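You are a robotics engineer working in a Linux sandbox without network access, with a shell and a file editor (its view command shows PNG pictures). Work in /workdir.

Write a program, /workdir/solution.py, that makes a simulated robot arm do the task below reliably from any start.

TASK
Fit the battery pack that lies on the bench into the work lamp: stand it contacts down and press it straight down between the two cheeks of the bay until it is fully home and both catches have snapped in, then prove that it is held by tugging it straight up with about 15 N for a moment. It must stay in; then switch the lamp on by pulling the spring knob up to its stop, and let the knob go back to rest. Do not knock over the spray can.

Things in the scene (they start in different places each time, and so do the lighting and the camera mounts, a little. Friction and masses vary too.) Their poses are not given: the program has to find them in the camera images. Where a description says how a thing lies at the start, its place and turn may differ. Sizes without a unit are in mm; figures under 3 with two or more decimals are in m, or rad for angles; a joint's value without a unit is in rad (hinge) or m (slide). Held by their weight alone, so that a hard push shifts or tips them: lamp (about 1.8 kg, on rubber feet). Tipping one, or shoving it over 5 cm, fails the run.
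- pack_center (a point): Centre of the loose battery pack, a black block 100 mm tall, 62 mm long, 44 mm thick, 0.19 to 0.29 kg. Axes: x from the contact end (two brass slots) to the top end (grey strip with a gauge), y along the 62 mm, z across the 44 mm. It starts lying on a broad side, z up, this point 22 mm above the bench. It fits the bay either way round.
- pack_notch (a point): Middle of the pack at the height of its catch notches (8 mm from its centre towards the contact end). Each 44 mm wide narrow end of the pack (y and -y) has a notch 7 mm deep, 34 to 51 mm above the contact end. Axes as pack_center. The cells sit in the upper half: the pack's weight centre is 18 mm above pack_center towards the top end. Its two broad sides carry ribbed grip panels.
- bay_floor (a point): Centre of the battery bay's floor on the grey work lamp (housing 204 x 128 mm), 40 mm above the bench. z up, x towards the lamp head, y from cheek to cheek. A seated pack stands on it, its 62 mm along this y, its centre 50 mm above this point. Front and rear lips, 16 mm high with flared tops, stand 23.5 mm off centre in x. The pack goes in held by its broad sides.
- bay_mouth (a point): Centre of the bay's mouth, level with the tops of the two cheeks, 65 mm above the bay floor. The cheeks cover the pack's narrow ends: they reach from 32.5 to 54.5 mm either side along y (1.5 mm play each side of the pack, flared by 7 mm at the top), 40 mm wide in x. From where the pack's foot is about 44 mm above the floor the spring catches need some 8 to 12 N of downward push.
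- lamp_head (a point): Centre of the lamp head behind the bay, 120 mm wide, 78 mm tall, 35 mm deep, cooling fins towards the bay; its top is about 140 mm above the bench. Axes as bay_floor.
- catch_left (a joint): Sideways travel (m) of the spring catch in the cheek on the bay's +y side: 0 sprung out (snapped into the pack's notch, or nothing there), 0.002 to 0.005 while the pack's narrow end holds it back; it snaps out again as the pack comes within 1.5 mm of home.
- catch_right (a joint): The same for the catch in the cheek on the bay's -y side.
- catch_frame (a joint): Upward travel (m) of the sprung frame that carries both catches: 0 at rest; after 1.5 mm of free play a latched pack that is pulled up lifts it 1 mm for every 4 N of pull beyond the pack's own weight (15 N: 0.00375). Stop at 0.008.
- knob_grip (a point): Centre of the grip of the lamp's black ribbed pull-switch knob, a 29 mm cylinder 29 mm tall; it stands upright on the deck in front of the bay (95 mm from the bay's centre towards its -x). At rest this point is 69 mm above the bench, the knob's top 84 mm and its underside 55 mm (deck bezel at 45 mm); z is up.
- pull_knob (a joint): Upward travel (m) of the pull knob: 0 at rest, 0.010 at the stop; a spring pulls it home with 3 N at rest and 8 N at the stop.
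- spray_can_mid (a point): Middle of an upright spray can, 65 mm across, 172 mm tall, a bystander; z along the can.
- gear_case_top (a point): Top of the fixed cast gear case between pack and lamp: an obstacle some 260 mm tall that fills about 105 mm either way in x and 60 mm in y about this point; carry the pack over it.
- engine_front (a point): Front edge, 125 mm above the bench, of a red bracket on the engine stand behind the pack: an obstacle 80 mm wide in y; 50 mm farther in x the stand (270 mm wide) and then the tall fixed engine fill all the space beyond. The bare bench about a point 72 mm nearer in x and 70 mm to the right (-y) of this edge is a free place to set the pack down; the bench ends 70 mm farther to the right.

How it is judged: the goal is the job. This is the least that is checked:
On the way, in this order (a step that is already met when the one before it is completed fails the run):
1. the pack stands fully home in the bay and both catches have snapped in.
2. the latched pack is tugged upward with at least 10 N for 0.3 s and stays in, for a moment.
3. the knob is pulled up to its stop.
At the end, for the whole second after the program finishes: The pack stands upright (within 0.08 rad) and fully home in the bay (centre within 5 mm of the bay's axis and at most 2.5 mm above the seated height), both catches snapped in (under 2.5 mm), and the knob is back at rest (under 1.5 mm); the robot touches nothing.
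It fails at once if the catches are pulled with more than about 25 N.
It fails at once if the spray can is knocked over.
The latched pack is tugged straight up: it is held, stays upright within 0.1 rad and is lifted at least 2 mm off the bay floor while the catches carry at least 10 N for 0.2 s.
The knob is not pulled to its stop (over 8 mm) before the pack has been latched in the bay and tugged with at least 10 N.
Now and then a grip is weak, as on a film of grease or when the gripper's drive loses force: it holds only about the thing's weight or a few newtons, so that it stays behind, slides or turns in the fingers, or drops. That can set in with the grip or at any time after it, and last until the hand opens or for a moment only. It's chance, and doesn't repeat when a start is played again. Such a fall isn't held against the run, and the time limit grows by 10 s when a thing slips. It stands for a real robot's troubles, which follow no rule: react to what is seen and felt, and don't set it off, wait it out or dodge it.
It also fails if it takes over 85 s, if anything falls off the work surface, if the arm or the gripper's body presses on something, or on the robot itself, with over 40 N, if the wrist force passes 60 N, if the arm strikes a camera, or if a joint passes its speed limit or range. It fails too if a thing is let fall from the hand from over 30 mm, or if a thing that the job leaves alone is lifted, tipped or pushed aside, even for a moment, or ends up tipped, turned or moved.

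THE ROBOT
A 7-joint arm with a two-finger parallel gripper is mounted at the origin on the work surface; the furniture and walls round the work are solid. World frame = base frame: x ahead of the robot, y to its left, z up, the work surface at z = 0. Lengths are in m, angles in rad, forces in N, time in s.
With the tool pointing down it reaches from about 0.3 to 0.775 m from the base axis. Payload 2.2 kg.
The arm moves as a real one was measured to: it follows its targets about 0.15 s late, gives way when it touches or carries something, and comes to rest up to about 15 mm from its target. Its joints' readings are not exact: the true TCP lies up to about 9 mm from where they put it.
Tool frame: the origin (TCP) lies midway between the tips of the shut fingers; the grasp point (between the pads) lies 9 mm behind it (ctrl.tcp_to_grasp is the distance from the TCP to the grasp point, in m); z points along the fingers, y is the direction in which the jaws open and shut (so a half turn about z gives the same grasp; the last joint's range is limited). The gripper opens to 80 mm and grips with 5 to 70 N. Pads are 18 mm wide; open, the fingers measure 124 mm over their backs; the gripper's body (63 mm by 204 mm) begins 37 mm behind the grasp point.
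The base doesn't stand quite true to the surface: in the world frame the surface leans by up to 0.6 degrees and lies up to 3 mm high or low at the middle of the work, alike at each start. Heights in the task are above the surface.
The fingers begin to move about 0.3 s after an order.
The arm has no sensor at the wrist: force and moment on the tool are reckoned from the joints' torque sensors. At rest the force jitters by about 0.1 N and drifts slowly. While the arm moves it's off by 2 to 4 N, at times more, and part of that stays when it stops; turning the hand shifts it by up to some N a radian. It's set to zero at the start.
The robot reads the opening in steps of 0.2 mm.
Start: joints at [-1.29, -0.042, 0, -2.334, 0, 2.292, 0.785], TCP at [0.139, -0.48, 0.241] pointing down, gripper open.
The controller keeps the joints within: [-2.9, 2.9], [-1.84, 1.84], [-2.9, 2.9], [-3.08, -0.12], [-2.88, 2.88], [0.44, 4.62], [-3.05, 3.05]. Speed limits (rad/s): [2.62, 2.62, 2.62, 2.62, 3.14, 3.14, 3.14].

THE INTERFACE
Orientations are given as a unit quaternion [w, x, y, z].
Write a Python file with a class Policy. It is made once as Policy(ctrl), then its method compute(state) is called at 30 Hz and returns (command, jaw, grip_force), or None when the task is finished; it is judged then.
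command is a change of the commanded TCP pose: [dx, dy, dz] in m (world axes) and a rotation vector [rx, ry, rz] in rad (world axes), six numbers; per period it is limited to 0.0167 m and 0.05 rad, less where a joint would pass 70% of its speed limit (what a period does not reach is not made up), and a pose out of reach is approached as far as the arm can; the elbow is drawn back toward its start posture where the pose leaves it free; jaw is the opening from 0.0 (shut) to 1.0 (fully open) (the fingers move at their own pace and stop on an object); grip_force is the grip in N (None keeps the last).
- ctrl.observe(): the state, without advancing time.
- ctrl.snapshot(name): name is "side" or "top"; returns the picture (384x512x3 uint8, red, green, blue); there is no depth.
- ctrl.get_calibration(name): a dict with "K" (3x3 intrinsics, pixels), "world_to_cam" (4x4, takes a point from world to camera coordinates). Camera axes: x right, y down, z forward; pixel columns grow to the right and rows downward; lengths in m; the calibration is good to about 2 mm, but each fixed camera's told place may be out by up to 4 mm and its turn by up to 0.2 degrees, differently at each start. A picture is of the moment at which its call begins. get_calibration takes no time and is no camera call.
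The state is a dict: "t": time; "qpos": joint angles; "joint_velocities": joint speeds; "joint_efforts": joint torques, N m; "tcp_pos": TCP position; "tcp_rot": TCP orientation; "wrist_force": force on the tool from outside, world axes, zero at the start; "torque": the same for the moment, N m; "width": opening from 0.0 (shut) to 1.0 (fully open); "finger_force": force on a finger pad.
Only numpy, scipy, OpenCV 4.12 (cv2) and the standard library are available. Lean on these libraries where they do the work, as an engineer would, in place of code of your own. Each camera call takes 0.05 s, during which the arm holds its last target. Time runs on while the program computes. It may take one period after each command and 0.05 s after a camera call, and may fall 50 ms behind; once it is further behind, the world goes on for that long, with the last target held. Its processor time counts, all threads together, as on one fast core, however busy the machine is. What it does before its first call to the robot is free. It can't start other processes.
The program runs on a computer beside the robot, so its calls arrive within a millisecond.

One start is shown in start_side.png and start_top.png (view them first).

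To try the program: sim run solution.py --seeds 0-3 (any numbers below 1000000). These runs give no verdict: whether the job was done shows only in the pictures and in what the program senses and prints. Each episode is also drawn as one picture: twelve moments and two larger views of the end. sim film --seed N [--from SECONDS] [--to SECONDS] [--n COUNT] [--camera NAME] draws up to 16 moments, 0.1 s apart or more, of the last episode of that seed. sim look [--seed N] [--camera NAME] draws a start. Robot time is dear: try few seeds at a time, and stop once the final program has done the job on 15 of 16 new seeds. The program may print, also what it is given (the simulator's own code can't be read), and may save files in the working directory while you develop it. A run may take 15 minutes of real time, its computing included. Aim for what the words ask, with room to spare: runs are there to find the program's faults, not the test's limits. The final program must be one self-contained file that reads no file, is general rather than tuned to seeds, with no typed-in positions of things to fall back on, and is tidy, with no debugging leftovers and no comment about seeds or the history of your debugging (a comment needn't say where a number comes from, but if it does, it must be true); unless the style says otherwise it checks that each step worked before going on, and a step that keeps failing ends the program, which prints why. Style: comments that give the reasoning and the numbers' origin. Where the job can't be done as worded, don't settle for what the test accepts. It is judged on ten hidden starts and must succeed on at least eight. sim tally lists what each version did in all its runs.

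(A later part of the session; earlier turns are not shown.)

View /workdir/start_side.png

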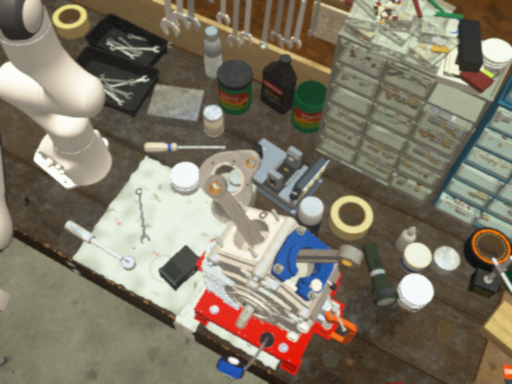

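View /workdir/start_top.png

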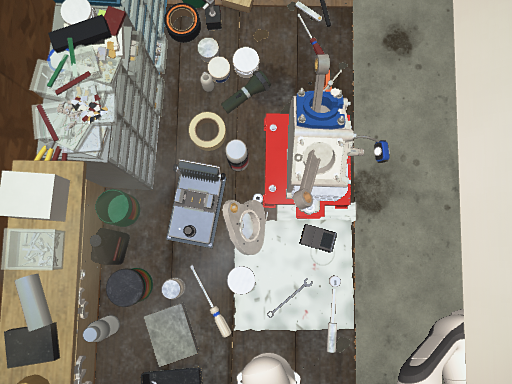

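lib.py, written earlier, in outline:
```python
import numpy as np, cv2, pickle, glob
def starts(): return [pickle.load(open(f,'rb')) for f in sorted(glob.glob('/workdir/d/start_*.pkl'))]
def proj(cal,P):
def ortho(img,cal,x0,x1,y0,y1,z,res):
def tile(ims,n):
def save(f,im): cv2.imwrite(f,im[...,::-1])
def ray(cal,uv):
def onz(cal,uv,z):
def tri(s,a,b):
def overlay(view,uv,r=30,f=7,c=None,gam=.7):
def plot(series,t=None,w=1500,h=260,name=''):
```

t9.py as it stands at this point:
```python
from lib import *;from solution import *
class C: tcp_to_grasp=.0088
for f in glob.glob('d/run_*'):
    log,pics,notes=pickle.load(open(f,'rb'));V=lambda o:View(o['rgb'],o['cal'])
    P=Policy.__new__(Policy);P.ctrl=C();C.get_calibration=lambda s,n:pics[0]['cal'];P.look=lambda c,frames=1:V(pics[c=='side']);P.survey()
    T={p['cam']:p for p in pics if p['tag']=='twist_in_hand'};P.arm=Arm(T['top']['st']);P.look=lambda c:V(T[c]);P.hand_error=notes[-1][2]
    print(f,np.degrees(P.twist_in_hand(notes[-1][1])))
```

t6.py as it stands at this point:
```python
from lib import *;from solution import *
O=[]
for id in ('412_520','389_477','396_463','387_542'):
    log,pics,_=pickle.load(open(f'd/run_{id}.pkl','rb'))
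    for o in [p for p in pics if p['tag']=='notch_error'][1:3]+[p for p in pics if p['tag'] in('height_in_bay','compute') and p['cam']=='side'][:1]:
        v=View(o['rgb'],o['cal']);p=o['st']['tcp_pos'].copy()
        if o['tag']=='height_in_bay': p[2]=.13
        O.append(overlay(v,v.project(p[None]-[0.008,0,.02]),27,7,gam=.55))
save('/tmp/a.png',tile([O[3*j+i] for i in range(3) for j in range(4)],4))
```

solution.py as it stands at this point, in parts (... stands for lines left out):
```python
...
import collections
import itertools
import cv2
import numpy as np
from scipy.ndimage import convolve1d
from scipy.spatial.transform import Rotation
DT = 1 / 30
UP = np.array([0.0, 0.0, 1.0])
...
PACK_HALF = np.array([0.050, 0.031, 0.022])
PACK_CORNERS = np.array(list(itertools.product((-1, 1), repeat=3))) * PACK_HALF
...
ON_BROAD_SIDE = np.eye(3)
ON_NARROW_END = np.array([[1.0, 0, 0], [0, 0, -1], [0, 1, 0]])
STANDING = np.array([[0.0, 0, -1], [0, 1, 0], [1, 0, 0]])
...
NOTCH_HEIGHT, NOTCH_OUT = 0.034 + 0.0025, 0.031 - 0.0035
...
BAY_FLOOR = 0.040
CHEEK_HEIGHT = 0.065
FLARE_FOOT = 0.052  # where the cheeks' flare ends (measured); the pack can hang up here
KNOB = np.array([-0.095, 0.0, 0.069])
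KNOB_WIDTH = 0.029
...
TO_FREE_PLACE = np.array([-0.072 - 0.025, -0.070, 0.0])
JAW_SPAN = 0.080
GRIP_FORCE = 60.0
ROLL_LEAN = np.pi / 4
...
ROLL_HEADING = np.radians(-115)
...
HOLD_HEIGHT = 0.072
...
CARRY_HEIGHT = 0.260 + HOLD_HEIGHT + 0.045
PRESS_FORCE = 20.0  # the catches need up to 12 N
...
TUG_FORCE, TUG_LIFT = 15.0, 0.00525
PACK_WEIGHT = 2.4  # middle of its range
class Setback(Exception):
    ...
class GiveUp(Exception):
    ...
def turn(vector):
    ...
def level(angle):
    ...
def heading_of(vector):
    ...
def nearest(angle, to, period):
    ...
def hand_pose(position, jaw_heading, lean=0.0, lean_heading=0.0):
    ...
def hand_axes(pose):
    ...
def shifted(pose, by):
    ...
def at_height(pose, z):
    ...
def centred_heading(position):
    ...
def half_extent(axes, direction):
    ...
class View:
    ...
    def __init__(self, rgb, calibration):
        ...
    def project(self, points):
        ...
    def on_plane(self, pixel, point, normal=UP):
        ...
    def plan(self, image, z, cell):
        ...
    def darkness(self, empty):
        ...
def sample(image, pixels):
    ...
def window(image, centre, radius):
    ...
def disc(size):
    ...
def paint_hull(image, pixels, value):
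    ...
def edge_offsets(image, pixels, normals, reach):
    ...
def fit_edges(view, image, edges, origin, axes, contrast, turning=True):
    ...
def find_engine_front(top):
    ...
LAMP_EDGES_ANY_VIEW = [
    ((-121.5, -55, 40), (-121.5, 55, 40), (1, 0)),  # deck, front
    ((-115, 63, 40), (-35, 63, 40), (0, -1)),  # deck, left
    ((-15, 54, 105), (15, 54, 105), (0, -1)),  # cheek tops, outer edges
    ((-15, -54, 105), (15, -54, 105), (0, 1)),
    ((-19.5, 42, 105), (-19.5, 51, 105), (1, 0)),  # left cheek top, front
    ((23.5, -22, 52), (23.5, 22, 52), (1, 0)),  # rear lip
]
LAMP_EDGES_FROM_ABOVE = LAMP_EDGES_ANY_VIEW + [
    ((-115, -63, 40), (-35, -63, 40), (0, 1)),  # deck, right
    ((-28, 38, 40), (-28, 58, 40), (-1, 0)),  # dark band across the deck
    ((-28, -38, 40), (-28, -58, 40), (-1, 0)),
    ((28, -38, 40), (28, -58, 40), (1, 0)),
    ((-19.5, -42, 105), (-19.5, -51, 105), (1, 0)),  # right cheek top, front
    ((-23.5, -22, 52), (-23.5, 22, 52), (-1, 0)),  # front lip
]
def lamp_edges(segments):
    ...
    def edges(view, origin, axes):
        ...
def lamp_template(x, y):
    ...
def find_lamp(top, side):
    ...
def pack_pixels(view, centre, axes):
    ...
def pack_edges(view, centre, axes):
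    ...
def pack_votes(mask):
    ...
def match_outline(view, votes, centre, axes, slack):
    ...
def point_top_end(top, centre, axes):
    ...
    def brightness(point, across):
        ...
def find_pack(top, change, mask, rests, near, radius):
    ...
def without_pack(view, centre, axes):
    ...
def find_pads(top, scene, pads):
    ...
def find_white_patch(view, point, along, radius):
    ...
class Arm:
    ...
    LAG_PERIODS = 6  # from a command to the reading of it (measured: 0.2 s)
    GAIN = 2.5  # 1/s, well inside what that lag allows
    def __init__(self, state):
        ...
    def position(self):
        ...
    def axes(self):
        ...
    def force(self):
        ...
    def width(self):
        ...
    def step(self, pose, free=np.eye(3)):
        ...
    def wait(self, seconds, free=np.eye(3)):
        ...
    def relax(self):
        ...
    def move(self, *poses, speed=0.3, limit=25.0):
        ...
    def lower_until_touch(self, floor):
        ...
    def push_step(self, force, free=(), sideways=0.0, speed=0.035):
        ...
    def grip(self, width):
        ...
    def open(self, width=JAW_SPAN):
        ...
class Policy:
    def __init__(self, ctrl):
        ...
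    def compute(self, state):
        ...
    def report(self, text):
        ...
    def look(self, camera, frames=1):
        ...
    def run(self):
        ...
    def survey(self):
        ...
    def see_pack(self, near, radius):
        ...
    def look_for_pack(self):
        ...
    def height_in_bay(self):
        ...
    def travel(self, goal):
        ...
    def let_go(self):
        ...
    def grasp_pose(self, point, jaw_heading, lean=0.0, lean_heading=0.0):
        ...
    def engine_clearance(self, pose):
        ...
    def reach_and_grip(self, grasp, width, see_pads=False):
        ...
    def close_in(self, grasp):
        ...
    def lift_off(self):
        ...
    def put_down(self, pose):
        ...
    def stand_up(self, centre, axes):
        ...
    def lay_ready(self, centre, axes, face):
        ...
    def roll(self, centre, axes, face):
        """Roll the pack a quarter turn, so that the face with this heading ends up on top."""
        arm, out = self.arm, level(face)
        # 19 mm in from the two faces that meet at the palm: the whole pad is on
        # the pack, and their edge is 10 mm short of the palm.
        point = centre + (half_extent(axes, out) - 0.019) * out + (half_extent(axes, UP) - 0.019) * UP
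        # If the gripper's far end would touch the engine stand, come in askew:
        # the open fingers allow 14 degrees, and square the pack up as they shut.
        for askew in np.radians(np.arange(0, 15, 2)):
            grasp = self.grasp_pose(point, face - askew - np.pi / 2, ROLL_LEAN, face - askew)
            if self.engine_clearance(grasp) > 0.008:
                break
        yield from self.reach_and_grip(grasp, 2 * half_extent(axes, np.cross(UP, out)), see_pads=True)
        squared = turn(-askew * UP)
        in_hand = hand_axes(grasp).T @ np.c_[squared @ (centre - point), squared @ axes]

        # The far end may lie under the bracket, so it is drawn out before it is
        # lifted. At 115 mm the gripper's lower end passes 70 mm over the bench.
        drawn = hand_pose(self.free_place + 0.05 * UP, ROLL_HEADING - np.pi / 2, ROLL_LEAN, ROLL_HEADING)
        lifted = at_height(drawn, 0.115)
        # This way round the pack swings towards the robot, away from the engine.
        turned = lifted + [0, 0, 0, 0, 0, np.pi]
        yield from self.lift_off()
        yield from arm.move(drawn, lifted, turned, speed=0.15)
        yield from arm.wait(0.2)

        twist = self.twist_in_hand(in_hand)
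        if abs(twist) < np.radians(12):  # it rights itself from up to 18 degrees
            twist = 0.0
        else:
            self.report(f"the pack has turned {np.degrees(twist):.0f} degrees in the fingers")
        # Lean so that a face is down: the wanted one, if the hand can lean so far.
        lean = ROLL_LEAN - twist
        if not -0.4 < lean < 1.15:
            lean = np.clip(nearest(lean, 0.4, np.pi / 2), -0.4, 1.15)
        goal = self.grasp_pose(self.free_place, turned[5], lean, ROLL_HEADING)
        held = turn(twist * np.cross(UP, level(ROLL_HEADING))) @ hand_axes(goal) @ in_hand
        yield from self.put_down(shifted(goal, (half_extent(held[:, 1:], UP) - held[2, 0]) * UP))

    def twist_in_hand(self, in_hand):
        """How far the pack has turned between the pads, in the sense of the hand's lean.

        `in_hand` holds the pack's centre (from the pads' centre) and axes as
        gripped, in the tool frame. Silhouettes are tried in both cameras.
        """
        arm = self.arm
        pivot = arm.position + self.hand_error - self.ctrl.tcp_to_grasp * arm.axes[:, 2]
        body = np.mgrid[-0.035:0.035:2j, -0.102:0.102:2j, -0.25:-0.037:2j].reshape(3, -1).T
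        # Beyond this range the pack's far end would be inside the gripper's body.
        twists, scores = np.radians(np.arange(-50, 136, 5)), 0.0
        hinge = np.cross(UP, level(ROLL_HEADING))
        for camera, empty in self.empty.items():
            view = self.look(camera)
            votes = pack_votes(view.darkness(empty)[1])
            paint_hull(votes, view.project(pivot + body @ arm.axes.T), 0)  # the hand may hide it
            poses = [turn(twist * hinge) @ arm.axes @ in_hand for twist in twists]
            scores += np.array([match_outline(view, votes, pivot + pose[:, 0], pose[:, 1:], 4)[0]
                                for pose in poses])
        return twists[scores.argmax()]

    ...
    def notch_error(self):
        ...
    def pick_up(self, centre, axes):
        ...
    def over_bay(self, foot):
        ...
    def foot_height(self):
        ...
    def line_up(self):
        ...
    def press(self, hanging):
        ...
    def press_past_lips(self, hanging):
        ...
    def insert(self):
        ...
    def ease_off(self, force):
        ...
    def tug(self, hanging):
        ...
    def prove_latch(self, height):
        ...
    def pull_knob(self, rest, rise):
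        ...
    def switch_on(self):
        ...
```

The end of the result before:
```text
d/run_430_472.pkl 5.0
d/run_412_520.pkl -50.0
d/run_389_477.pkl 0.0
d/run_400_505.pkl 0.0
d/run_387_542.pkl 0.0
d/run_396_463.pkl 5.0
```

```bash
cd /workdir; cat > t10.py <<'E'
from lib import *;from solution import *
np.set_printoptions(precision=0,suppress=True,linewidth=220)
class C: tcp_to_grasp=.0088
O=[]
for f in ('d/run_412_520.pkl','d/run_430_472.pkl'):
    log,pics,notes=pickle.load(open(f,'rb'));V=lambda o:View(o['rgb'],o['cal'])
    P=Policy.__new__(Policy);P.ctrl=C();C.get_calibration=lambda s,n:pics[0]['cal'];P.look=lambda c,frames=1:V(pics[c=='side']);P.survey()
    T={p['cam']:p for p in pics if p['tag']=='twist_in_hand'};arm=Arm(T['top']['st']);ih=notes[-1][1]
    pivot=arm.position+notes[-1][2]-.0088*arm.axes[:,2];hinge=np.cross(UP,level(ROLL_HEADING));tw=np.arange(-50,60,5);print(tw*1.)
    for fingers in (0,1):
     for cam in T:
        v=V(T[cam]);votes=pack_votes(v.darkness(P.empty[cam])[1])
        body=np.mgrid[-.035:.035:2j,-.102:.102:2j,-.25:-.037:2j].reshape(3,-1).T;paint_hull(votes,v.project(pivot+body@arm.axes.T),0)
        if fingers:
            for sg in (1,-1):
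                fb=np.mgrid[-.012:.012:2j,.031:.052:2j,-.04:.009:2j].reshape(3,-1).T*[1,sg,1];paint_hull(votes,v.project(pivot+fb@arm.axes.T),0)
        ps=[turn(np.radians(t)*hinge)@arm.axes@ih for t in tw];r=[match_outline(v,votes,pivot+p[:,0],p[:,1:],4) for p in ps];print(cam,np.array([a[0] for a in r]))
        k=7 if '412' in f else 10;p=ps[k];px=v.project(pack_edges(v,pivot+p[:,0],p[:,1:])[0])+r[k][1]-v.project(pivot+p[:,0])
        if fingers:
            O.append(overlay(v,px,28,7));v.rgb=np.repeat((votes[...,None]+1)*127,3,2);O.append(overlay(v,px,28,7))
save('/tmp/a.png',tile(O,4))
E
python3 t10.py
```

View /tmp/a.png

```text
[-50. -45. -40. -35. -30. -25. -20. -15. -10.  -5.   0.   5.  10.  15.  20.  25.  30.  35.  40.  45.  50.  55.]
top [ 268.  266.  264.  269.  268.  272.  272.  270.  269.  273.  252.  206.  152.  104.   54.   35.  -15.  -54.  -75. -111. -120. -127.]
side [ 186.  177.  177.  159.  165.  175.  164.  172.  170.  164.  139.  118.  125.  125.   53.   -1.  -65. -147. -229. -245. -287. -353.]
top [ 233.  235.  235.  238.  237.  237.  234.  235.  238.  236.  228.  184.  131.   85.   30.   15.  -34.  -72.  -91. -129. -138. -145.]
side [ 151.  142.  142.  135.  134.  140.  132.  137.  130.  127.  113.  113.  117.   95.   23.  -36.  -99. -181. -257. -279. -318. -381.]
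[-50. -45. -40. -35. -30. -25. -20. -15. -10.  -5.   0.   5.  10.  15.  20.  25.  30.  35.  40.  45.  50.  55.]
top [404. 401. 404. 406. 405. 402. 400. 399. 391. 396. 406. 405. 405. 400. 361. 321. 302. 268. 218. 208. 199. 160.]
side [ 279.  279.  276.  279.  277.  285.  287.  295.  309.  326.  344.  346.  330.  308.  267.  200.  114.   69.    7.  -55.  -85. -126.]
top [371. 370. 367. 367. 368. 366. 364. 363. 356. 361. 371. 370. 373. 366. 329. 292. 271. 241. 189. 182. 175. 135.]
side [ 233.  234.  233.  235.  233.  237.  237.  239.  242.  246.  259.  262.  247.  224.  183.  125.   47.    5.  -60. -119. -149. -188.]
```

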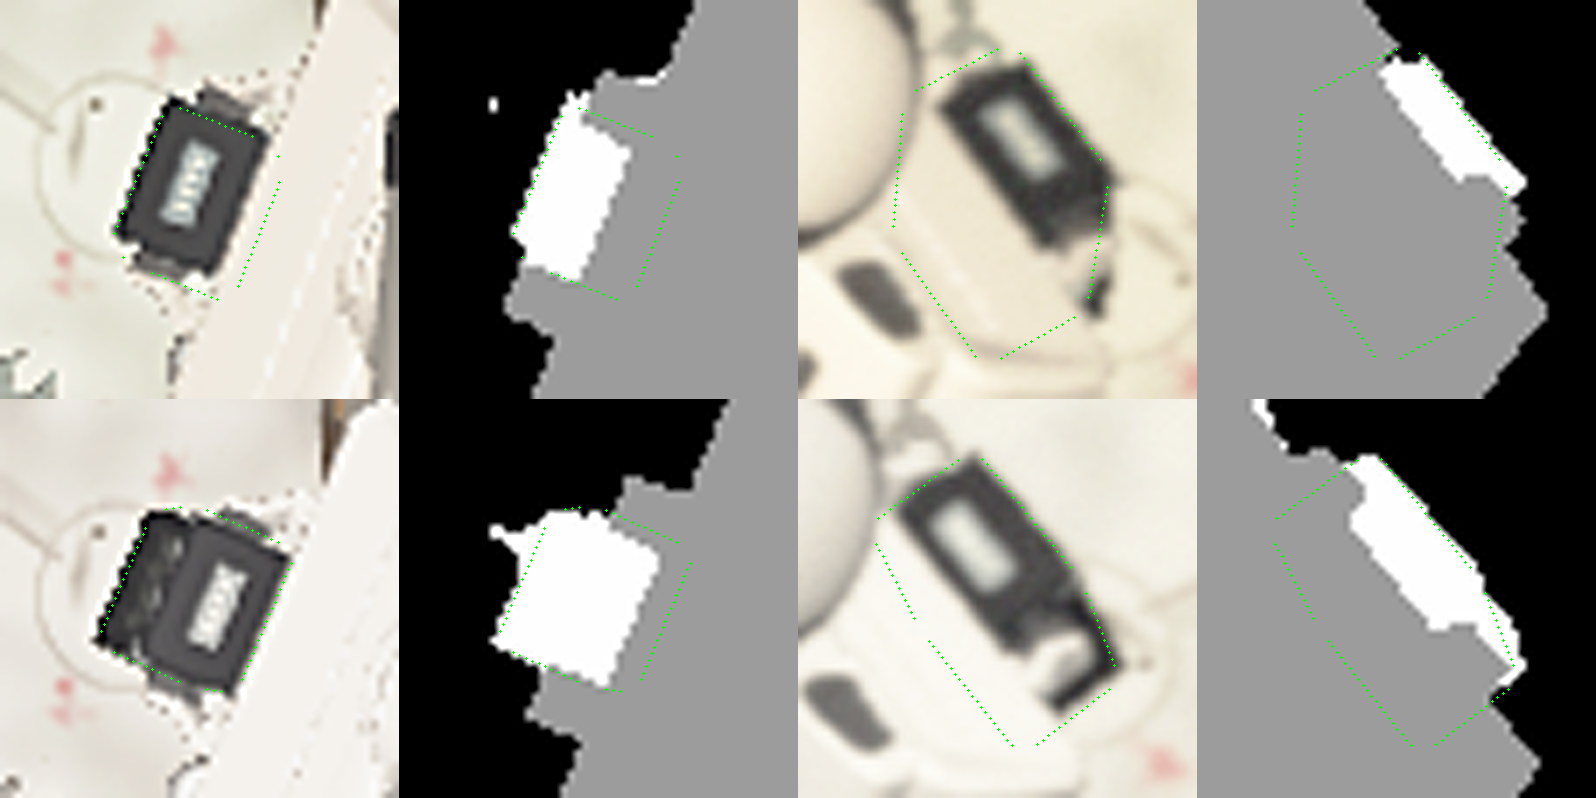

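```bash
cd /workdir; cat > e7.py <<'E'
exec(open('ed.py').read())
between("        # Beyond this range the pack's far","        hinge =",'''        # Gravity swings the foot away from the hand (positive). Swung the other
        # way it is hidden, so one angle stands for all of those.
        twists, scores = np.radians(np.r_[-15, 0:136:5]), 0.0
''')
rep('''        lean = ROLL_LEAN - twist
        if not -0.4 < lean < 1.15:
            lean = np.clip(nearest(lean, 0.4, np.pi / 2), -0.4, 1.15)
''','''        lean = np.clip(nearest(ROLL_LEAN - twist, 0.35, np.pi / 2), -0.4, 1.1)
''')
rep("        # Lean so that a face is down: the wanted one, if the hand can lean so far.\n","        # Lean so that a face is down: the wanted one, if the hand can lean so far\n        # and keep clear of the gear case and the bench.\n")
open('solution.py','w').write(s)
E
python3 e7.py; python3 t9.py; sed -n '/^# -* motion/,$p' solution.py
```

```bash
cd /workdir; cat solution.py dbg_tail.py > dbg.py; time sim run dbg.py --seeds 100-107 | grep -v drawn
```

```text
d/run_430_472.pkl 5.0
d/run_412_520.pkl -14.999999999999998
d/run_389_477.pkl 0.0
d/run_400_505.pkl 0.0
d/run_387_542.pkl 0.0
d/run_396_463.pkl 5.0
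# -------------------------------------------------------------------- motion

class Arm:
    """Moves the arm. The motions are generators of one command per period.

    Joint friction leaves the arm 5 to 10 mm off its target (measured), so the
    command is the wanted pose plus an integrated error.
    """

    LAG_PERIODS = 6  # from a command to the reading of it (measured: 0.2 s)
    GAIN = 2.5  # 1/s, well inside what that lag allows

    def __init__(self, state):
        self.state = state
        self.jaw = 1.0
        self.held_width = None
        self.gripped_at = 0.0  # TCP height of the last grip
        self.pose = hand_pose(self.position, heading_of(self.axes[:, 1]))
        self.pose[5] = nearest(self.pose[5], centred_heading(self.pose), 2 * np.pi)
        self.past = collections.deque([self.pose] * self.LAG_PERIODS, self.LAG_PERIODS)
        self.unsent = np.zeros(6)

    @property
    def position(self):
        return np.array(self.state["tcp_pos"])

    @property
    def axes(self):
        return Rotation.from_quat(self.state["tcp_rot"], scalar_first=True).as_matrix()

    @property
    def force(self):
        return np.array(self.state["wrist_force"])

    @property
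    def width(self):
        return self.state["width"] * JAW_SPAN

    def step(self, pose, free=np.eye(3)):
        """One period. Errors are corrected only along the rows of `free`, the
        directions in which nothing holds the hand."""
        if self.held_width is not None and abs(self.width - self.held_width) > 0.006:
            self.held_width = None
            raise Setback("the fingers lost their hold")
        free, due = np.reshape(free, (-1, 3)), self.past[0]
        error = np.r_[free.T @ free @ (due[:3] - self.position),
                      Rotation.from_matrix(hand_axes(due) @ self.axes.T).as_rotvec()]
        change = np.r_[pose[:3] - self.pose[:3],
                       Rotation.from_matrix(hand_axes(pose) @ hand_axes(self.pose).T).as_rotvec()]
        self.unsent += change + self.GAIN * DT * error
        # What exceeds the controller's limits would be lost, so it is sent later.
        excess = max(np.linalg.norm(self.unsent[:3]) / 0.016, np.linalg.norm(self.unsent[3:]) / 0.049)
        command = self.unsent / max(excess, 1.0)
        self.unsent -= command
        self.pose = pose
        self.past.append(pose)
        yield command

    def wait(self, seconds, free=np.eye(3)):
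        """Hold the pose; returns the mean force over the last 0.2 s."""
        forces = []
        for _ in range(round(seconds / DT)):
            yield from self.step(self.pose, free)
            forces.append(self.force)
        return np.mean(forces[-6:], axis=0)

    def relax(self):
        """Make where the arm is its target, so that it stops pushing."""
        yield from self.step(np.r_[self.position, self.pose[3:]], ())
        self.past.extend([self.pose] * self.LAG_PERIODS)

    def move(self, *poses, speed=0.3, limit=25.0):
        """Pass through the poses, rounding the corners. A change of force over
        `limit` is a collision; turning the hand alone gives up to 17 N (measured)."""
        path = [self.pose]
        for goal in poses:
            leg = goal - path[-1]
            seconds = max(np.linalg.norm(leg[:3]) / speed, np.linalg.norm(leg[3:]) / 1.35, DT)
            path.extend(np.linspace(path[-1], goal, int(np.ceil(seconds / DT)) + 1)[1:])
        ramp = np.hanning(15)
        path = np.pad(path, ((6, 6), (0, 0)), mode="edge")
        start_force = self.force
        for pose in convolve1d(path, ramp / ramp.sum(), axis=0, mode="nearest"):
            yield from self.step(pose)
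            if np.linalg.norm(self.force - start_force) > limit:
                yield from self.relax()
                raise Setback("the hand ran into something")

    def lower_until_touch(self, floor):
        """Go down at 30 mm/s until the hand is pushed back, at most to `floor`."""
        forces = collections.deque([self.force[2]], 20)
        # Against the last 0.7 s: the reading's own drift is slower than a touch.
        while self.position[2] > floor and self.force[2] - min(forces) < 4.5:
            forces.append(self.force[2])
            yield from self.step(shifted(self.pose, -0.030 * DT * UP), np.eye(3)[:2])
        yield from self.relax()

    def push_step(self, force, free=(), sideways=0.0, speed=0.035):
        """One period of moving up or down so that the upward force reads `force`.

        The arm gives about 0.75 mm/N (measured), so 3 mm/s per N settles in a
        few tenths of a second without overshoot.
        """
        rate = np.clip(0.003 * (self.force[2] - force), -speed, speed)
        yield from self.step(shifted(self.pose, rate * DT * UP + sideways), free)

    def grip(self, width):
        """Shut the fingers on something of this width."""
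        self.jaw = 0.0
        yield from self.wait(0.4, ())
        for _ in range(30):
            before = self.width
            yield from self.wait(2 * DT, ())
            if abs(self.width - before) < 0.0005 and self.state["finger_force"] > 1:
                break
        yield from self.wait(0.1, ())
        if abs(self.width - width) > 0.004:
            raise Setback(f"the fingers shut to {self.width * 1000:.0f} mm, not {width * 1000:.0f}")
        self.held_width, self.gripped_at = width, self.position[2]

    def open(self, width=JAW_SPAN):
        self.held_width = None
        self.jaw = width / JAW_SPAN
        for _ in range(45):
            if self.width > width - 0.004:
                break
            yield from self.wait(DT, ())


# ------------------------------------------------------------------- the job

class Policy:
    def __init__(self, ctrl):
        self.ctrl = ctrl
        self.arm = Arm(ctrl.observe())
        self.hand_error = np.zeros(3)  # TCP as the top camera sees it, less its reading
        self.hold_height = HOLD_HEIGHT  # TCP reading less the height of the held pack's foot
        self.script = self.run()

    def compute(self, state):
        self.arm.state = state
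        try:
            return next(self.script), self.arm.jaw, GRIP_FORCE
        except StopIteration:
            return None
        except (GiveUp, Setback) as reason:
            print(f"Stopped at {state['t']:.1f} s: {reason}.")
            return None

    def report(self, text):
        print(f"{self.arm.state['t']:5.1f} s  {text}")

    def look(self, camera, frames=1):
        pictures = [self.ctrl.snapshot(camera) for _ in range(frames)]
        return View(np.mean(pictures, axis=0), self.ctrl.get_calibration(camera))

    def run(self):
        pack = self.survey()
        height = None
        for _ in range(6):
            try:
                if pack[1][2, 0] < 0.5:
                    yield from self.stand_up(*pack)
                else:
                    yield from self.pick_up(*pack)
                    yield from self.insert()
                    break
            except Setback as reason:
                self.report(reason)
                yield from self.let_go()
                # Lost just over the bay, the pack may have dropped into it.
                if np.linalg.norm((self.arm.position - self.lamp)[:2]) < 0.04:
                    height = self.height_in_bay()
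                    if height is not None:
                        break
            pack = yield from self.look_for_pack()
        else:
            raise GiveUp("the pack could not be brought to the bay")
        yield from self.prove_latch(height or 0.0)
        yield from self.switch_on()

    # Finding things.

    def survey(self):
        """Find everything at the start, when the arm hides nothing."""
        top, side = self.look("top"), self.look("side", frames=2)
        self.engine = find_engine_front(top)
        self.free_place = self.engine + TO_FREE_PLACE
        self.lamp_axes, self.lamp, self.lamp_from_side = find_lamp(top, side)
        # Closing the picture with a disc wider than the pack leaves the cloth.
        cloth = cv2.morphologyEx(top.grey, cv2.MORPH_CLOSE, disc(35))
        pack = find_pack(top, cloth - top.grey, top.grey < 0.66 * cloth,
                         [ON_BROAD_SIDE], self.free_place, 0.15)
        if pack is None:
            raise GiveUp("the pack was not found in front of the engine")
        self.scene = View(top.rgb, self.ctrl.get_calibration("top"))
        self.empty = {"top": without_pack(top, *pack), "side": without_pack(side, *pack)}
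        return pack

    def see_pack(self, near, radius):
        self.scene = top = self.look("top")
        return find_pack(top, *top.darkness(self.empty["top"]),
                         [ON_BROAD_SIDE, ON_NARROW_END, STANDING], near, radius)

    def look_for_pack(self):
        """Find the loose pack: where it was put down, else anywhere on the bench."""
        yield from self.arm.wait(0.2)
        if np.linalg.norm(self.arm.pose[3:5]) > 0.7:  # leaning so far, it leaves the free place in view
            pack = self.see_pack(self.free_place, 0.05)
            if pack is not None and pack[1][2, 0] > 0.5:
                return pack
        aside = self.free_place + 0.16 * level(ROLL_HEADING) + 0.20 * UP
        jaws = np.clip(self.arm.pose[5], ROLL_HEADING - np.pi / 2, ROLL_HEADING)
        yield from self.travel(hand_pose(aside, jaws, ROLL_LEAN / 2, ROLL_HEADING))
        yield from self.arm.wait(0.3)
        pack = self.see_pack(self.free_place, 0.7)
        if pack is None:
            raise GiveUp("the pack is not to be seen at rest on the bench")
        # The pack may have struck the lamp as it fell.
        self.lamp_axes, self.lamp, self.lamp_from_side = find_lamp(self.scene, self.look("side", 2))
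        return pack

    def height_in_bay(self):
        """Height of the let-go pack's foot over the bay floor, or None if it isn't there.

        The cheeks fix the pack's y, so one view of its gauge gives the height.
        """
        side = self.look("side", frames=2)
        # The lamp may have been nudged since the start.
        lamp, _, fit = fit_edges(side, side.grey, lamp_edges(LAMP_EDGES_ANY_VIEW),
                                 self.lamp_from_side, self.lamp_axes, 10, turning=False)
        seated_top = (lamp if fit > 0.35 else self.lamp_from_side) + (BAY_FLOOR + 2 * PACK_HALF[0]) * UP
        pixel = find_white_patch(side, seated_top + 0.022 * UP, self.lamp_axes[:, 1], 10)
        if pixel is None:
            return None
        x, _, height = (side.on_plane(pixel, seated_top, self.lamp_axes[:, 1]) - seated_top) @ self.lamp_axes
        # On a seated pack this reads 3 mm (measured).
        return height - 0.003 if abs(x) < 0.015 else None

    # Getting about.

    def travel(self, goal):
        """Go to a pose; high up, if that means crossing the gear case or lamp."""
        arm = self.arm
        # The hand reaches 107 mm from the TCP, and the engine's rod overhangs as
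        # far as the bracket does (measured).
        lane = self.engine[0] - 0.120
        # Up to 50 mm left of the bracket's middle the pack can go straight.
        beyond = [pose[1] > self.engine[1] + 0.05 for pose in (arm.pose, goal)]
        route = [at_height(pose, CARRY_HEIGHT) for pose in (arm.pose, goal)]
        if not any(beyond):
            route = []
        elif not all(beyond):
            # Keep to the lane until the rod is passed, 140 mm left of the bracket.
            near, far = route[beyond.index(False)], route[beyond.index(True)]
            near[:2] = lane, self.engine[1] - 0.01
            corner = near + min(0.15 / (far[1] - near[1]), 1) * (far - near)
            corner[0] = min(corner[0], lane)
            # The climb is straight up over the middle of the cloth, so that a
            # pack that slips is not thrown off the bench or against the engine.
            route = [at_height(near, 0.18), near, corner, far][::-1 if beyond[0] else 1]
        yield from arm.move(*route, goal)

    def let_go(self):
        """Put down whatever is still held and draw the hand back along the fingers."""
        arm = self.arm
        if arm.held_width is not None:
            yield from arm.lower_until_touch(arm.gripped_at)
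        yield from arm.open()
        yield from arm.move(shifted(arm.pose, -0.07 * hand_axes(arm.pose)[:, 2]))

    def grasp_pose(self, point, jaw_heading, lean=0.0, lean_heading=0.0):
        """The pose that puts the pads' centre on a point."""
        pose = hand_pose(point, jaw_heading, lean, lean_heading)
        return shifted(pose, self.ctrl.tcp_to_grasp * hand_axes(pose)[:, 2])

    def engine_clearance(self, pose):
        """Distance from the gripper's body to the bracket and the engine stand."""
        body = np.mgrid[-0.0315:0.0315:3j, -0.102:0.102:11j, -0.10:-0.046:3j].reshape(3, -1).T
        points = pose[:3] + body @ hand_axes(pose).T - self.engine
        # The stand's right side is 125 mm from the bracket's middle (measured).
        boxes = [([0.0, -0.045, -1], [1, 0.045, 0.125]), ([0.050, -0.125, -1], [1, 0.145, 1])]
        return min(np.maximum(low - points, points - high).max(axis=1).min() for low, high in boxes)

    def reach_and_grip(self, grasp, width, see_pads=False):
        """Come to a grasp, given as the top camera sees it, along the fingers."""
        arm, back = self.arm, -0.07 * hand_axes(grasp)[:, 2]
        yield from self.travel(shifted(grasp, back - self.hand_error))
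        yield from arm.wait(0.4)
        if see_pads:
            # What shows of a pad is its upper edge, 9 mm off the finger's middle
            # and about 8 mm thick (measured).
            upper = arm.axes[:, 0] * np.sign(arm.axes[2, 0])
            pads = (arm.position - self.ctrl.tcp_to_grasp * arm.axes[:, 2] + 0.009 * upper
                    + np.outer([1, -1], (arm.width / 2 + 0.004) * arm.axes[:, 1]))
            error = find_pads(self.look("top"), self.scene, pads)
            if error is None:
                self.report("finger pads not seen; feeling the way instead")
            else:
                self.hand_error = error
        yield from self.close_in(shifted(grasp, -self.hand_error))
        yield from arm.grip(width)

    def close_in(self, grasp):
        """The last, slow stretch to a grasp; returns the force reading there."""
        arm = self.arm
        try:
            yield from arm.move(grasp, speed=0.06, limit=10)
        except Setback:
            # A touch within the joint readings' own error still leaves a good grasp.
            if np.linalg.norm(arm.position - grasp[:3]) > 0.009:
                raise
        return (yield from arm.wait(0.3))[2]

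    def lift_off(self):
        """Lift the pack just clear, where a weak grip can still be renewed harmlessly."""
        arm = self.arm
        # On turning upwards the arm strays some 8 mm outwards (measured), to the engine.
< truncated lines 325-368 >
...m self.put_down(goal)

    def roll(self, centre, axes, face):
        """Roll the pack a quarter turn, so that the face with this heading ends up on top."""
        arm, out = self.arm, level(face)
        # 19 mm in from the two faces that meet at the palm: the whole pad is on
        # the pack, and their edge is 10 mm short of the palm.
        point = centre + (half_extent(axes, out) - 0.019) * out + (half_extent(axes, UP) - 0.019) * UP
        # If the gripper's far end would touch the engine stand, come in askew:
        # the open fingers allow 14 degrees, and square the pack up as they shut.
        for askew in np.radians(np.arange(0, 15, 2)):
            grasp = self.grasp_pose(point, face - askew - np.pi / 2, ROLL_LEAN, face - askew)
            if self.engine_clearance(grasp) > 0.008:
                break
        yield from self.reach_and_grip(grasp, 2 * half_extent(axes, np.cross(UP, out)), see_pads=True)
        squared = turn(-askew * UP)
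        in_hand = hand_axes(grasp).T @ np.c_[squared @ (centre - point), squared @ axes]

        # The far end may lie under the bracket, so it is drawn out before it is
        # lifted. At 115 mm the gripper's lower end passes 70 mm over the bench.
        drawn = hand_pose(self.free_place + 0.05 * UP, ROLL_HEADING - np.pi / 2, ROLL_LEAN, ROLL_HEADING)
        lifted = at_height(drawn, 0.115)
        # This way round the pack swings towards the robot, away from the engine.
        turned = lifted + [0, 0, 0, 0, 0, np.pi]
        yield from self.lift_off()
        yield from arm.move(drawn, lifted, turned, speed=0.15)
        yield from arm.wait(0.2)

        twist = self.twist_in_hand(in_hand)
        if abs(twist) < np.radians(12):  # it rights itself from up to 18 degrees
            twist = 0.0
        else:
            self.report(f"the pack has turned {np.degrees(twist):.0f} degrees in the fingers")
        # Lean so that a face is down: the wanted one, if the hand can lean so far
        # and keep clear of the gear case and the bench.
        lean = np.clip(nearest(ROLL_LEAN - twist, 0.35, np.pi / 2), -0.4, 1.1)
        goal = self.grasp_pose(self.free_place, turned[5], lean, ROLL_HEADING)
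        held = turn(twist * np.cross(UP, level(ROLL_HEADING))) @ hand_axes(goal) @ in_hand
        yield from self.put_down(shifted(goal, (half_extent(held[:, 1:], UP) - held[2, 0]) * UP))

    def twist_in_hand(self, in_hand):
        """How far the pack has turned between the pads, in the sense of the hand's lean.

        `in_hand` holds the pack's centre (from the pads' centre) and axes as
        gripped, in the tool frame. Silhouettes are tried in both cameras.
        """
        arm = self.arm
        pivot = arm.position + self.hand_error - self.ctrl.tcp_to_grasp * arm.axes[:, 2]
        body = np.mgrid[-0.035:0.035:2j, -0.102:0.102:2j, -0.25:-0.037:2j].reshape(3, -1).T
        # Gravity swings the foot away from the hand (positive). Swung the other
        # way it is hidden, so one angle stands for all of those.
        twists, scores = np.radians(np.r_[-15, 0:136:5]), 0.0
        hinge = np.cross(UP, level(ROLL_HEADING))
        for camera, empty in self.empty.items():
            view = self.look(camera)
            votes = pack_votes(view.darkness(empty)[1])
            paint_hull(votes, view.project(pivot + body @ arm.axes.T), 0)  # the hand may hide it
            poses = [turn(twist * hinge) @ arm.axes @ in_hand for twist in twists]
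            scores += np.array([match_outline(view, votes, pivot + pose[:, 0], pose[:, 1:], 4)[0]
                                for pose in poses])
        return twists[scores.argmax()]

    # Into the bay.

    def notch_error(self):
        """Where the side camera sees the held pack's notch, less where it should be.

        The height is taken from the joints. Returns None if no notch is seen.
        """
        arm, side = self.arm, self.look("side", frames=2)
        out = arm.axes[:, 0] * np.sign(arm.axes[:, 0] @ (side.eye - arm.position))
        notch = arm.position + (self.hold_height - NOTCH_HEIGHT) * arm.axes[:, 2] + NOTCH_OUT * out
        pixel = find_white_patch(side, notch, arm.axes[:, 1], 10)
        return None if pixel is None else side.on_plane(pixel, notch) - notch

    def pick_up(self, centre, axes):
        """Take the standing pack by its broad sides and make sure that it follows."""
        arm = self.arm
        jaws = nearest(heading_of(axes[:, 2]), centred_heading(centre), np.pi)
        grasp = hand_pose(centre * [1, 1, 0] + HOLD_HEIGHT * UP, jaws)
        if self.engine_clearance(grasp) < 0.003:
            raise GiveUp("the pack stands too near the engine to be gripped")
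        yield from self.reach_and_grip(grasp, 2 * PACK_HALF[2])
        self.hold_height = arm.position[2]
        before = self.notch_error()
        yield from self.lift_off()
        yield from arm.wait(0.15)
        after = self.notch_error()
        # 3 mm in the picture are about 7 mm of sliding down.
        if before is not None and (after is None or np.linalg.norm(after - before) > 0.003):
            raise Setback("the pack slides in the fingers")

    def over_bay(self, foot):
        """The pose with the held pack's foot this high over the bay floor."""
        jaws = nearest(heading_of(self.lamp_axes[:, 0]), centred_heading(self.lamp), np.pi)
        return hand_pose(self.bay + (BAY_FLOOR + foot + self.hold_height) * UP, jaws)

    def foot_height(self):
        return self.arm.position[2] - self.over_bay(0.0)[2]

    def line_up(self):
        """Centre the pack over the bay by the side camera."""
        yield from self.arm.wait(0.4)
        error = self.notch_error()
        if error is None:
            raise Setback("the pack's notch is not seen over the bay")
        # Aim 2 mm to the right. A push bends the arm outwards, which takes the foot
        # off the ledge under the right flare but wedges it on the left one (measured).
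        self.bay[:2] = (self.lamp_from_side - error - 0.002 * self.lamp_axes[:, 1])[:2]

    def press(self, hanging):
        """Push the pack down until it has borne the full force for 0.2 s.

        `hanging` is the force reading with the pack hanging free in the fingers.
        """
        arm, firm = self.arm, 0
        for _ in range(round(6 / DT)):
            # Steering against a flare, a cheek or a lip would only shove the lamp.
            foot, push = self.foot_height(), arm.force[2] - hanging[2]
            free = self.lamp_axes.T[:int(foot > 0.018) + int(foot > FLARE_FOOT)] if push < 4 else ()
            yield from arm.push_step(hanging[2] + PRESS_FORCE + 2, free)
            firm = firm + 1 if push > PRESS_FORCE - 2 else 0
            if firm * DT > 0.2:
                return
        raise Setback("nothing resists the pack in the bay")

    def press_past_lips(self, hanging):
        """If the foot has stopped on a lip, sway it in x under a light load and press again."""
        arm, start, axis = self.arm, self.foot_height(), self.lamp_axes[:, 0]
        if start < 0.005:  # a lip stops it 7 to 13 mm short (measured)
            return
        self.report(f"the pack stops {start * 1000:.0f} mm short; swaying it")
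        yield from arm.relax()
        way, centre = 1, arm.position @ axis
        for _ in range(round(3.5 / DT)):
            # The lamp slides at about 9 N sideways (measured).
            resisted = way * (hanging - arm.force) @ axis > 6 and arm.force[2] < hanging[2] + 9
            if resisted or way * (arm.position @ axis - centre) > 0.005:
                way = -way
            yield from arm.push_step(hanging[2] + 6, sideways=0.018 * DT * way * axis)
            if self.foot_height() < start - 0.004:
                break
        yield from arm.relax()
        yield from self.press(hanging)

    def insert(self):
        """Carry the pack over the gear case and press it in between the cheeks."""
        arm, across = self.arm, self.lamp_axes[:, 1]
        self.bay = self.lamp - self.hand_error  # by the joint readings
        yield from self.travel(self.over_bay(CHEEK_HEIGHT + 0.030))
        yield from self.line_up()
        for _ in range(5):
            yield from arm.move(self.over_bay(CHEEK_HEIGHT + 0.020), speed=0.06, limit=35)
            hanging = yield from arm.wait(0.3)
            yield from self.press(hanging)
            if self.foot_height() < FLARE_FOOT - 0.005:
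                break
            # Go on the way the flare pushes. With no push, go right: a pack that
            # has slid down in the fingers looks further right than it is.
            self.report("the pack stops on a cheek; aiming anew")
            way = 1 if (arm.force - hanging) @ across > 1 else -1
            self.bay[:2] += ((arm.position - self.bay) @ across + way * 0.003) * across[:2]
            yield from arm.relax()
        else:
            raise GiveUp("the pack keeps landing on a cheek")
        yield from self.press_past_lips(hanging)
        yield from self.ease_off(hanging[2] + PACK_WEIGHT)
        self.bay[:2] = arm.position[:2]

    def ease_off(self, force):
        """Bring the push or pull back to `force`, within the 8 mm that the catches give."""
        arm, start = self.arm, self.arm.position[2]
        for _ in range(round(2 / DT)):
            if abs(arm.force[2] - force) < 2 or abs(arm.position[2] - start) > 0.008:
                break
            yield from arm.push_step(force)

    def tug(self, hanging):
        """Pull on the pack for 0.6 s; True if the catches held it.

        On turning from push to pull the force reading can overstate by 3 N
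        (measured), so within that margin the catches' own spring is the gauge.
        At 7.5 mm, 24 N by the spring, the pull ends whatever the reading says.
        """
        arm, held = self.arm, 0.0
        seated = arm.position[2]
        for _ in range(round(5 / DT)):
            pull = hanging - arm.force[2]
            if pull < -5:  # still pressed on the floor
                seated = arm.position[2]
            lift = arm.position[2] - seated
            if lift > 0.0075 or held > 0.6:
                break
            aim = np.clip(pull + 4000 * (TUG_LIFT - lift), TUG_FORCE - 1, TUG_FORCE + 3)
            held = held + DT if pull > aim - 2 and lift > 0.003 else 0.0
            yield from arm.push_step(hanging - aim, speed=0.035 if pull < 0 else 0.02)
        self.report(f"tug: {pull:.1f} N, lift {lift * 1000:.1f} mm")
        yield from self.ease_off(hanging + PACK_WEIGHT + 1)
        return held > 0.6

    def prove_latch(self, height):
        """Grip the pack anew where it stands in the bay, press it home and tug it.

        Letting go lets the pack settle square, which a tilt of a degree in the
        fingers prevents, and gives the force's zero in the posture of the tug.
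        """
        arm, opening = self.arm, 2 * PACK_HALF[2] + 0.016  # the fingers clear the lamp head
        self.hold_height = HOLD_HEIGHT
        for _ in range(4):
            latched = False
            try:
                yield from arm.open(opening)
                if abs(self.foot_height() - height) > 0.006:
                    yield from self.close_in(self.over_bay(height))
                hanging = (yield from arm.wait(0.3, ())) - PACK_WEIGHT * UP
                yield from arm.grip(2 * PACK_HALF[2])
                yield from self.press(hanging)
                yield from self.press_past_lips(hanging)
                self.bay[:2] = arm.position[:2]
                latched = yield from self.tug(hanging[2])
            except Setback as reason:
                self.report(reason)
            yield from arm.open(opening)
            yield from arm.relax()
            yield from arm.move(self.over_bay(0.095), speed=0.2)
            if latched:
                return
            height = self.height_in_bay()
            if height is None:
                raise GiveUp("the pack is not standing in the bay")
            # The picture is good to about 3 mm (measured).
            height = height if height > 0.005 else 0.0
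            self.report("the latch is not proven; gripping anew")
        raise GiveUp("the pack does not latch")

    # The switch.

    def pull_knob(self, rest, rise):
        """Pull the gripped knob to its stop and lower it again; True if it got there.

        The stop is 10 mm up, at 8 N, and little more lifts the lamp's front feet.
        So the pull ends once the travel is made and the force has grown by
        `rise` since the first millimetre, which sliding fingers cannot feign.
        """
        arm, start, at_stop, first = self.arm, self.arm.position[2], 0.0, 0.0
        for _ in range(round(5 / DT)):
            pull, lift = rest - arm.force[2], arm.position[2] - start
            if lift < 0.001:
                first = pull
            if at_stop > 0.3 or lift > 0.0135:
                break
            there = (lift > 0.0103 and pull > max(first + rise, 7.0)) or pull > 13
            at_stop = at_stop + DT if there else 0.0
            rate = 0.0 if there else 0.020 if lift < 0.007 else 0.007
            yield from arm.step(shifted(arm.pose, rate * DT * UP), ())
        self.report(f"knob: {pull:.1f} N, lift {lift * 1000:.1f} mm")
        for _ in range(round(2 / DT)):
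            if arm.position[2] < start + 0.001 or arm.force[2] > rest + 3:
                break
            yield from arm.step(shifted(arm.pose, -0.025 * DT * UP), ())
        return at_stop > 0.3 and lift > 0.009

    def switch_on(self):
        arm, opening = self.arm, KNOB_WIDTH + 0.030
        knob = self.bay + self.lamp_axes @ KNOB
        # The jaws lie across the lamp, or the gripper's body would strike the
        # pack. Up to 20 degrees more swing its right end clear of the gear case.
        across = heading_of(self.lamp_axes[:, 1])
        jaws = np.clip(np.radians(70), across - np.radians(20), across + np.radians(20))
        grasp = self.grasp_pose(knob, nearest(jaws, centred_heading(knob), np.pi))
        arm.jaw = opening / JAW_SPAN
        yield from arm.move(at_height(grasp, arm.pose[2]), shifted(grasp, 0.045 * UP))
        # From 1 mm to the stop the spring grows by 4.5 N. The reading ripples by
        # about 0.7 N (measured), so a repeat asks for a little less.
        for rise in (4.7, 4.2, 3.8, 3.8):
            done = False
            try:
                yield from arm.wait(0.2)
                rest = yield from self.close_in(grasp)
                yield from arm.grip(KNOB_WIDTH)
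                yield from arm.relax()
                done = yield from self.pull_knob(rest, rise)
            except Setback as reason:
                self.report(reason)
            yield from arm.open(opening)
            yield from arm.move(shifted(grasp, 0.045 * UP), speed=0.15)
            if done:
                yield from arm.wait(0.2)
                self.report("done")
                return
        raise GiveUp("the knob could not be pulled to its stop")
```

```text
seed 100: ran (46.86 s, 0.21 s of it while the program computed)
  peaks (forces smoothed over 0.04 s; joint_speed as a share of its limit): {'wrist_N': 19.96, 'joint_speed': 0.71}
  printed:
    id 411_530 pack [ 411. -124.   22.] -94 lamp [530.4 231.7   0. ] -19
      twist 5 hand_error [-3.4 -5.3  0. ]
      touch at 0.5
      12.7 see (array([ 374.8, -183.4,   50. ]), [[0.0, -0.9, -0.43], [0.0, 0.43, -0.9], [1.0, 0.0, 0.0]])
      17.8 notch [-5.1  1.  -0. ] hold 70.5
      18.7 notch [-5.4  2.  -0. ] hold 70.5
      22.8 notch [-10.6   1.1  -0. ] hold 70.5
      27.2 pressed foot 0.3 vs aim [0.4 2.7]
      30.7 pressed foot 1.5 vs aim [0.3 2.3]
     33.5 s  tug: 17.7 N, lift 5.3 mm
     42.7 s  knob: 9.3 N, lift 11.0 mm
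     45.5 s  done
seed 101: ran (46.72 s, 0.23 s of it while the program computed)
  peaks (forces smoothed over 0.04 s; joint_speed as a share of its limit): {'wrist_N': 20.06, 'joint_speed': 0.71}
  printed:
    id 401_536 pack [ 401. -160.   22.] -142 lamp [536.1 234.2   0. ] -8
      twist 5 hand_error [-4.6  3.1  0. ]
      touch at -3.8
      12.7 see (array([ 371.2, -171.2,   50. ]), [[0.0, -0.91, -0.42], [0.0, 0.42, -0.91], [1.0, 0.0, 0.0]])
      17.8 notch [-6.5  1.   0. ] hold 70.5
      18.6 notch [-7.6  1.6 -0. ] hold 70.5
      22.7 notch [-10.4  -3.3   0. ] hold 70.5
      27.1 pressed foot 0.4 vs aim [1. 2.]
      30.5 pressed foot 0.4 vs aim [0.1 2. ]
     33.2 s  tug: 16.2 N, lift 5.3 mm
     42.5 s  knob: 9.0 N, lift 12.2 mm
     45.3 s  done
seed 102: ran (54.5 s, 0.37 s of it while the program computed)
  peaks (forces smoothed over 0.04 s; joint_speed as a share of its limit): {'wrist_N': 20.3, 'joint_speed': 0.71}
  printed:
    id 423_523 pack [ 423. -160.   22.] -109 lamp [523.8 228.    0. ] -14
      5.8 s  the grip has gone weak
      touch at -15.0
      8.1 see (array([ 416.3, -157.8,   22. ]), [[-0.32, 0.95, 0.0], [-0.95, -0.32, 0.0], [-0.0, -0.0, 1.0]])
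      9.5 see (array([ 416.3, -157.8,   22. ]), [[-0.32, 0.95, 0.0], [-0.95, -0.32, 0.0], [-0.0, -0.0, 1.0]])
      twist 5 hand_error [ 1.6  2.6 -0. ]
      touch at -5.0
      21.4 see (array([ 381.5, -160.6,   50. ]), [[0.0, -0.91, -0.42], [0.0, 0.42, -0.91], [1.0, 0.0, 0.0]])
      26.4 notch [-4.5 -4.6  0. ] hold 70.5
      27.2 notch [-5.6 -4.1  0. ] hold 70.5
      31.3 notch [-9.4 -5.3 -0. ] hold 70.5
      35.6 pressed foot 0.4 vs aim [0.3 2.6]
      38.9 pressed foot 0.7 vs aim [0.3 1.9]
     41.5 s  tug: 16.1 N, lift 5.3 mm
     50.3 s  knob: 12.1 N, lift 10.5 mm
     53.0 s  done
seed 103: ran (45.9 s, 0.18 s of it while the program computed)
  peaks (forces smoothed over 0.04 s; joint_speed as a share of its limit): {'wrist_N': 18.6, 'joint_speed': 0.71}
  printed:
    id 438_521 pack [ 439. -177.   22.] -121 lamp [521.6 264.2   0. ] -3
      twist 5 hand_error [-2.8 11.6 -0. ]
      touch at -2.5
      12.7 see (array([ 372.7, -153.3,   50. ]), [[0.0, -0.91, -0.42], [0.0, 0.42, -0.91], [1.0, 0.0, 0.0]])
      17.7 notch [-11.1   7.7   0. ] hold 70.4
      18.5 notch [-12.1   8.6   0. ] hold 70.4
      22.7 notch [-15.4   6.1  -0. ] hold 70.4
      27.1 pressed foot 0.4 vs aim [1.3 1.5]
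      30.5 pressed foot 1.7 vs aim [0.3 2.3]
     33.1 s  tug: 15.7 N, lift 5.3 mm
     41.7 s  knob: 10.7 N, lift 10.6 mm
     44.4 s  done
seed 104: ran (46.0 s, 0.18 s of it while the program computed)
  peaks (forces smoothed over 0.04 s; joint_speed as a share of its limit): {'wrist_N': 20.47, 'joint_speed': 0.71}
  printed:
    id 439_466 pack [ 439. -188.   22.] -121 lamp [466.8 267.6   0. ] -18
      twist 0 hand_error [-7.7  4.1  0. ]
      touch at -1.0
      12.7 see (array([ 363.6, -170.9,   50. ]), [[0.0, -0.91, -0.41], [0.0, 0.41, -0.91], [1.0, 0.0, 0.0]])
      17.8 notch [-10.1   4.6   0. ] hold 70.5
      18.7 notch [-11.    5.3  -0. ] hold 70.5
      22.6 notch [-12.9   1.4   0. ] hold 70.5
      27.0 pressed foot -0.1 vs aim [0.4 2.7]
      30.2 pressed foot -1.3 vs aim [-0.2  0.1]
     32.8 s  tug: 15.9 N, lift 5.2 mm
     41.9 s  knob: 9.7 N, lift 11.0 mm
     44.6 s  done
seed 105: ran (45.79 s, 0.07 s of it while the program computed)
  peaks (forces smoothed over 0.04 s; joint_speed as a share of its limit): {'wrist_N': 21.26, 'joint_speed': 0.71}
  printed:
    id 396_482 pack [ 396. -161.   22.] -99 lamp [482.7 279.6   0. ] -15
      twist 0 hand_error [0.6 7.9 0. ]
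      touch at -2.9
      12.4 see (array([ 376.9, -156.2,   50. ]), [[0.0, -0.9, -0.43], [0.0, 0.43, -0.9], [1.0, 0.0, 0.0]])
      17.5 notch [-3.1  0.7 -0. ] hold 70.4
      18.3 notch [-3.9  1.7  0. ] hold 70.4
      22.4 notch [-7.7 -0.7  0. ] hold 70.4
      26.7 pressed foot 0.0 vs aim [0.5 2.7]
      30.0 pressed foot -1.2 vs aim [-0.3  0.5]
     32.6 s  tug: 16.2 N, lift 5.2 mm
     41.7 s  knob: 10.3 N, lift 11.1 mm
     44.4 s  done
seed 106: ran (45.87 s, 0.18 s of it while the program computed)
  peaks (forces smoothed over 0.04 s; joint_speed as a share of its limit): {'wrist_N': 19.96, 'joint_speed': 0.71}
  printed:
    id 410_470 pack [ 410. -167.   22.] -137 lamp [470.1 247.4   0. ] -15
      twist 5 hand_error [-4.8  0.5 -0. ]
      touch at -2.3
      12.6 see (array([ 368.5, -177.5,   50. ]), [[0.0, -0.9, -0.43], [0.0, 0.43, -0.9], [1.0, 0.0, 0.0]])
      17.6 notch [-3.8  2.2  0. ] hold 70.5
      18.5 notch [-4.5  3.3  0. ] hold 70.5
      22.5 notch [-7.2 -2.9 -0. ] hold 70.5
      26.8 pressed foot -0.0 vs aim [0.5 2.6]
      30.1 pressed foot 1.9 vs aim [0.5 1.4]
     32.7 s  tug: 15.8 N, lift 5.3 mm
     41.7 s  knob: 9.5 N, lift 11.1 mm
     44.4 s  done
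seed 107: ran (45.78 s, 0.2 s of it while the program computed)
  peaks (forces smoothed over 0.04 s; joint_speed as a share of its limit): {'wrist_N': 21.34, 'joint_speed': 0.71}
  printed:
    id 414_521 pack [ 414. -179.   22.] -122 lamp [521.4 236.1   0. ] -17
      twist 0 hand_error [-7.  -0.8 -0. ]
      touch at -3.0
      12.6 see (array([ 364.9, -175.9,   50. ]), [[0.0, -0.91, -0.41], [0.0, 0.41, -0.91], [1.0, 0.0, 0.0]])
      17.5 notch [-6.4  1.  -0. ] hold 70.4
      18.4 notch [-7.5  1.7 -0. ] hold 70.4
      22.4 notch [-11.8  -2.2  -0. ] hold 70.4
      26.8 pressed foot 0.2 vs aim [-0.1  2.6]
      30.1 pressed foot -0.8 vs aim [-0.2  0.5]
     32.6 s  tug: 14.0 N, lift 5.2 mm
     41.6 s  knob: 8.7 N, lift 10.9 mm
     44.3 s  done
8 run

real	3m16.370s
user	0m0.045s
sys	0m0.012s
```

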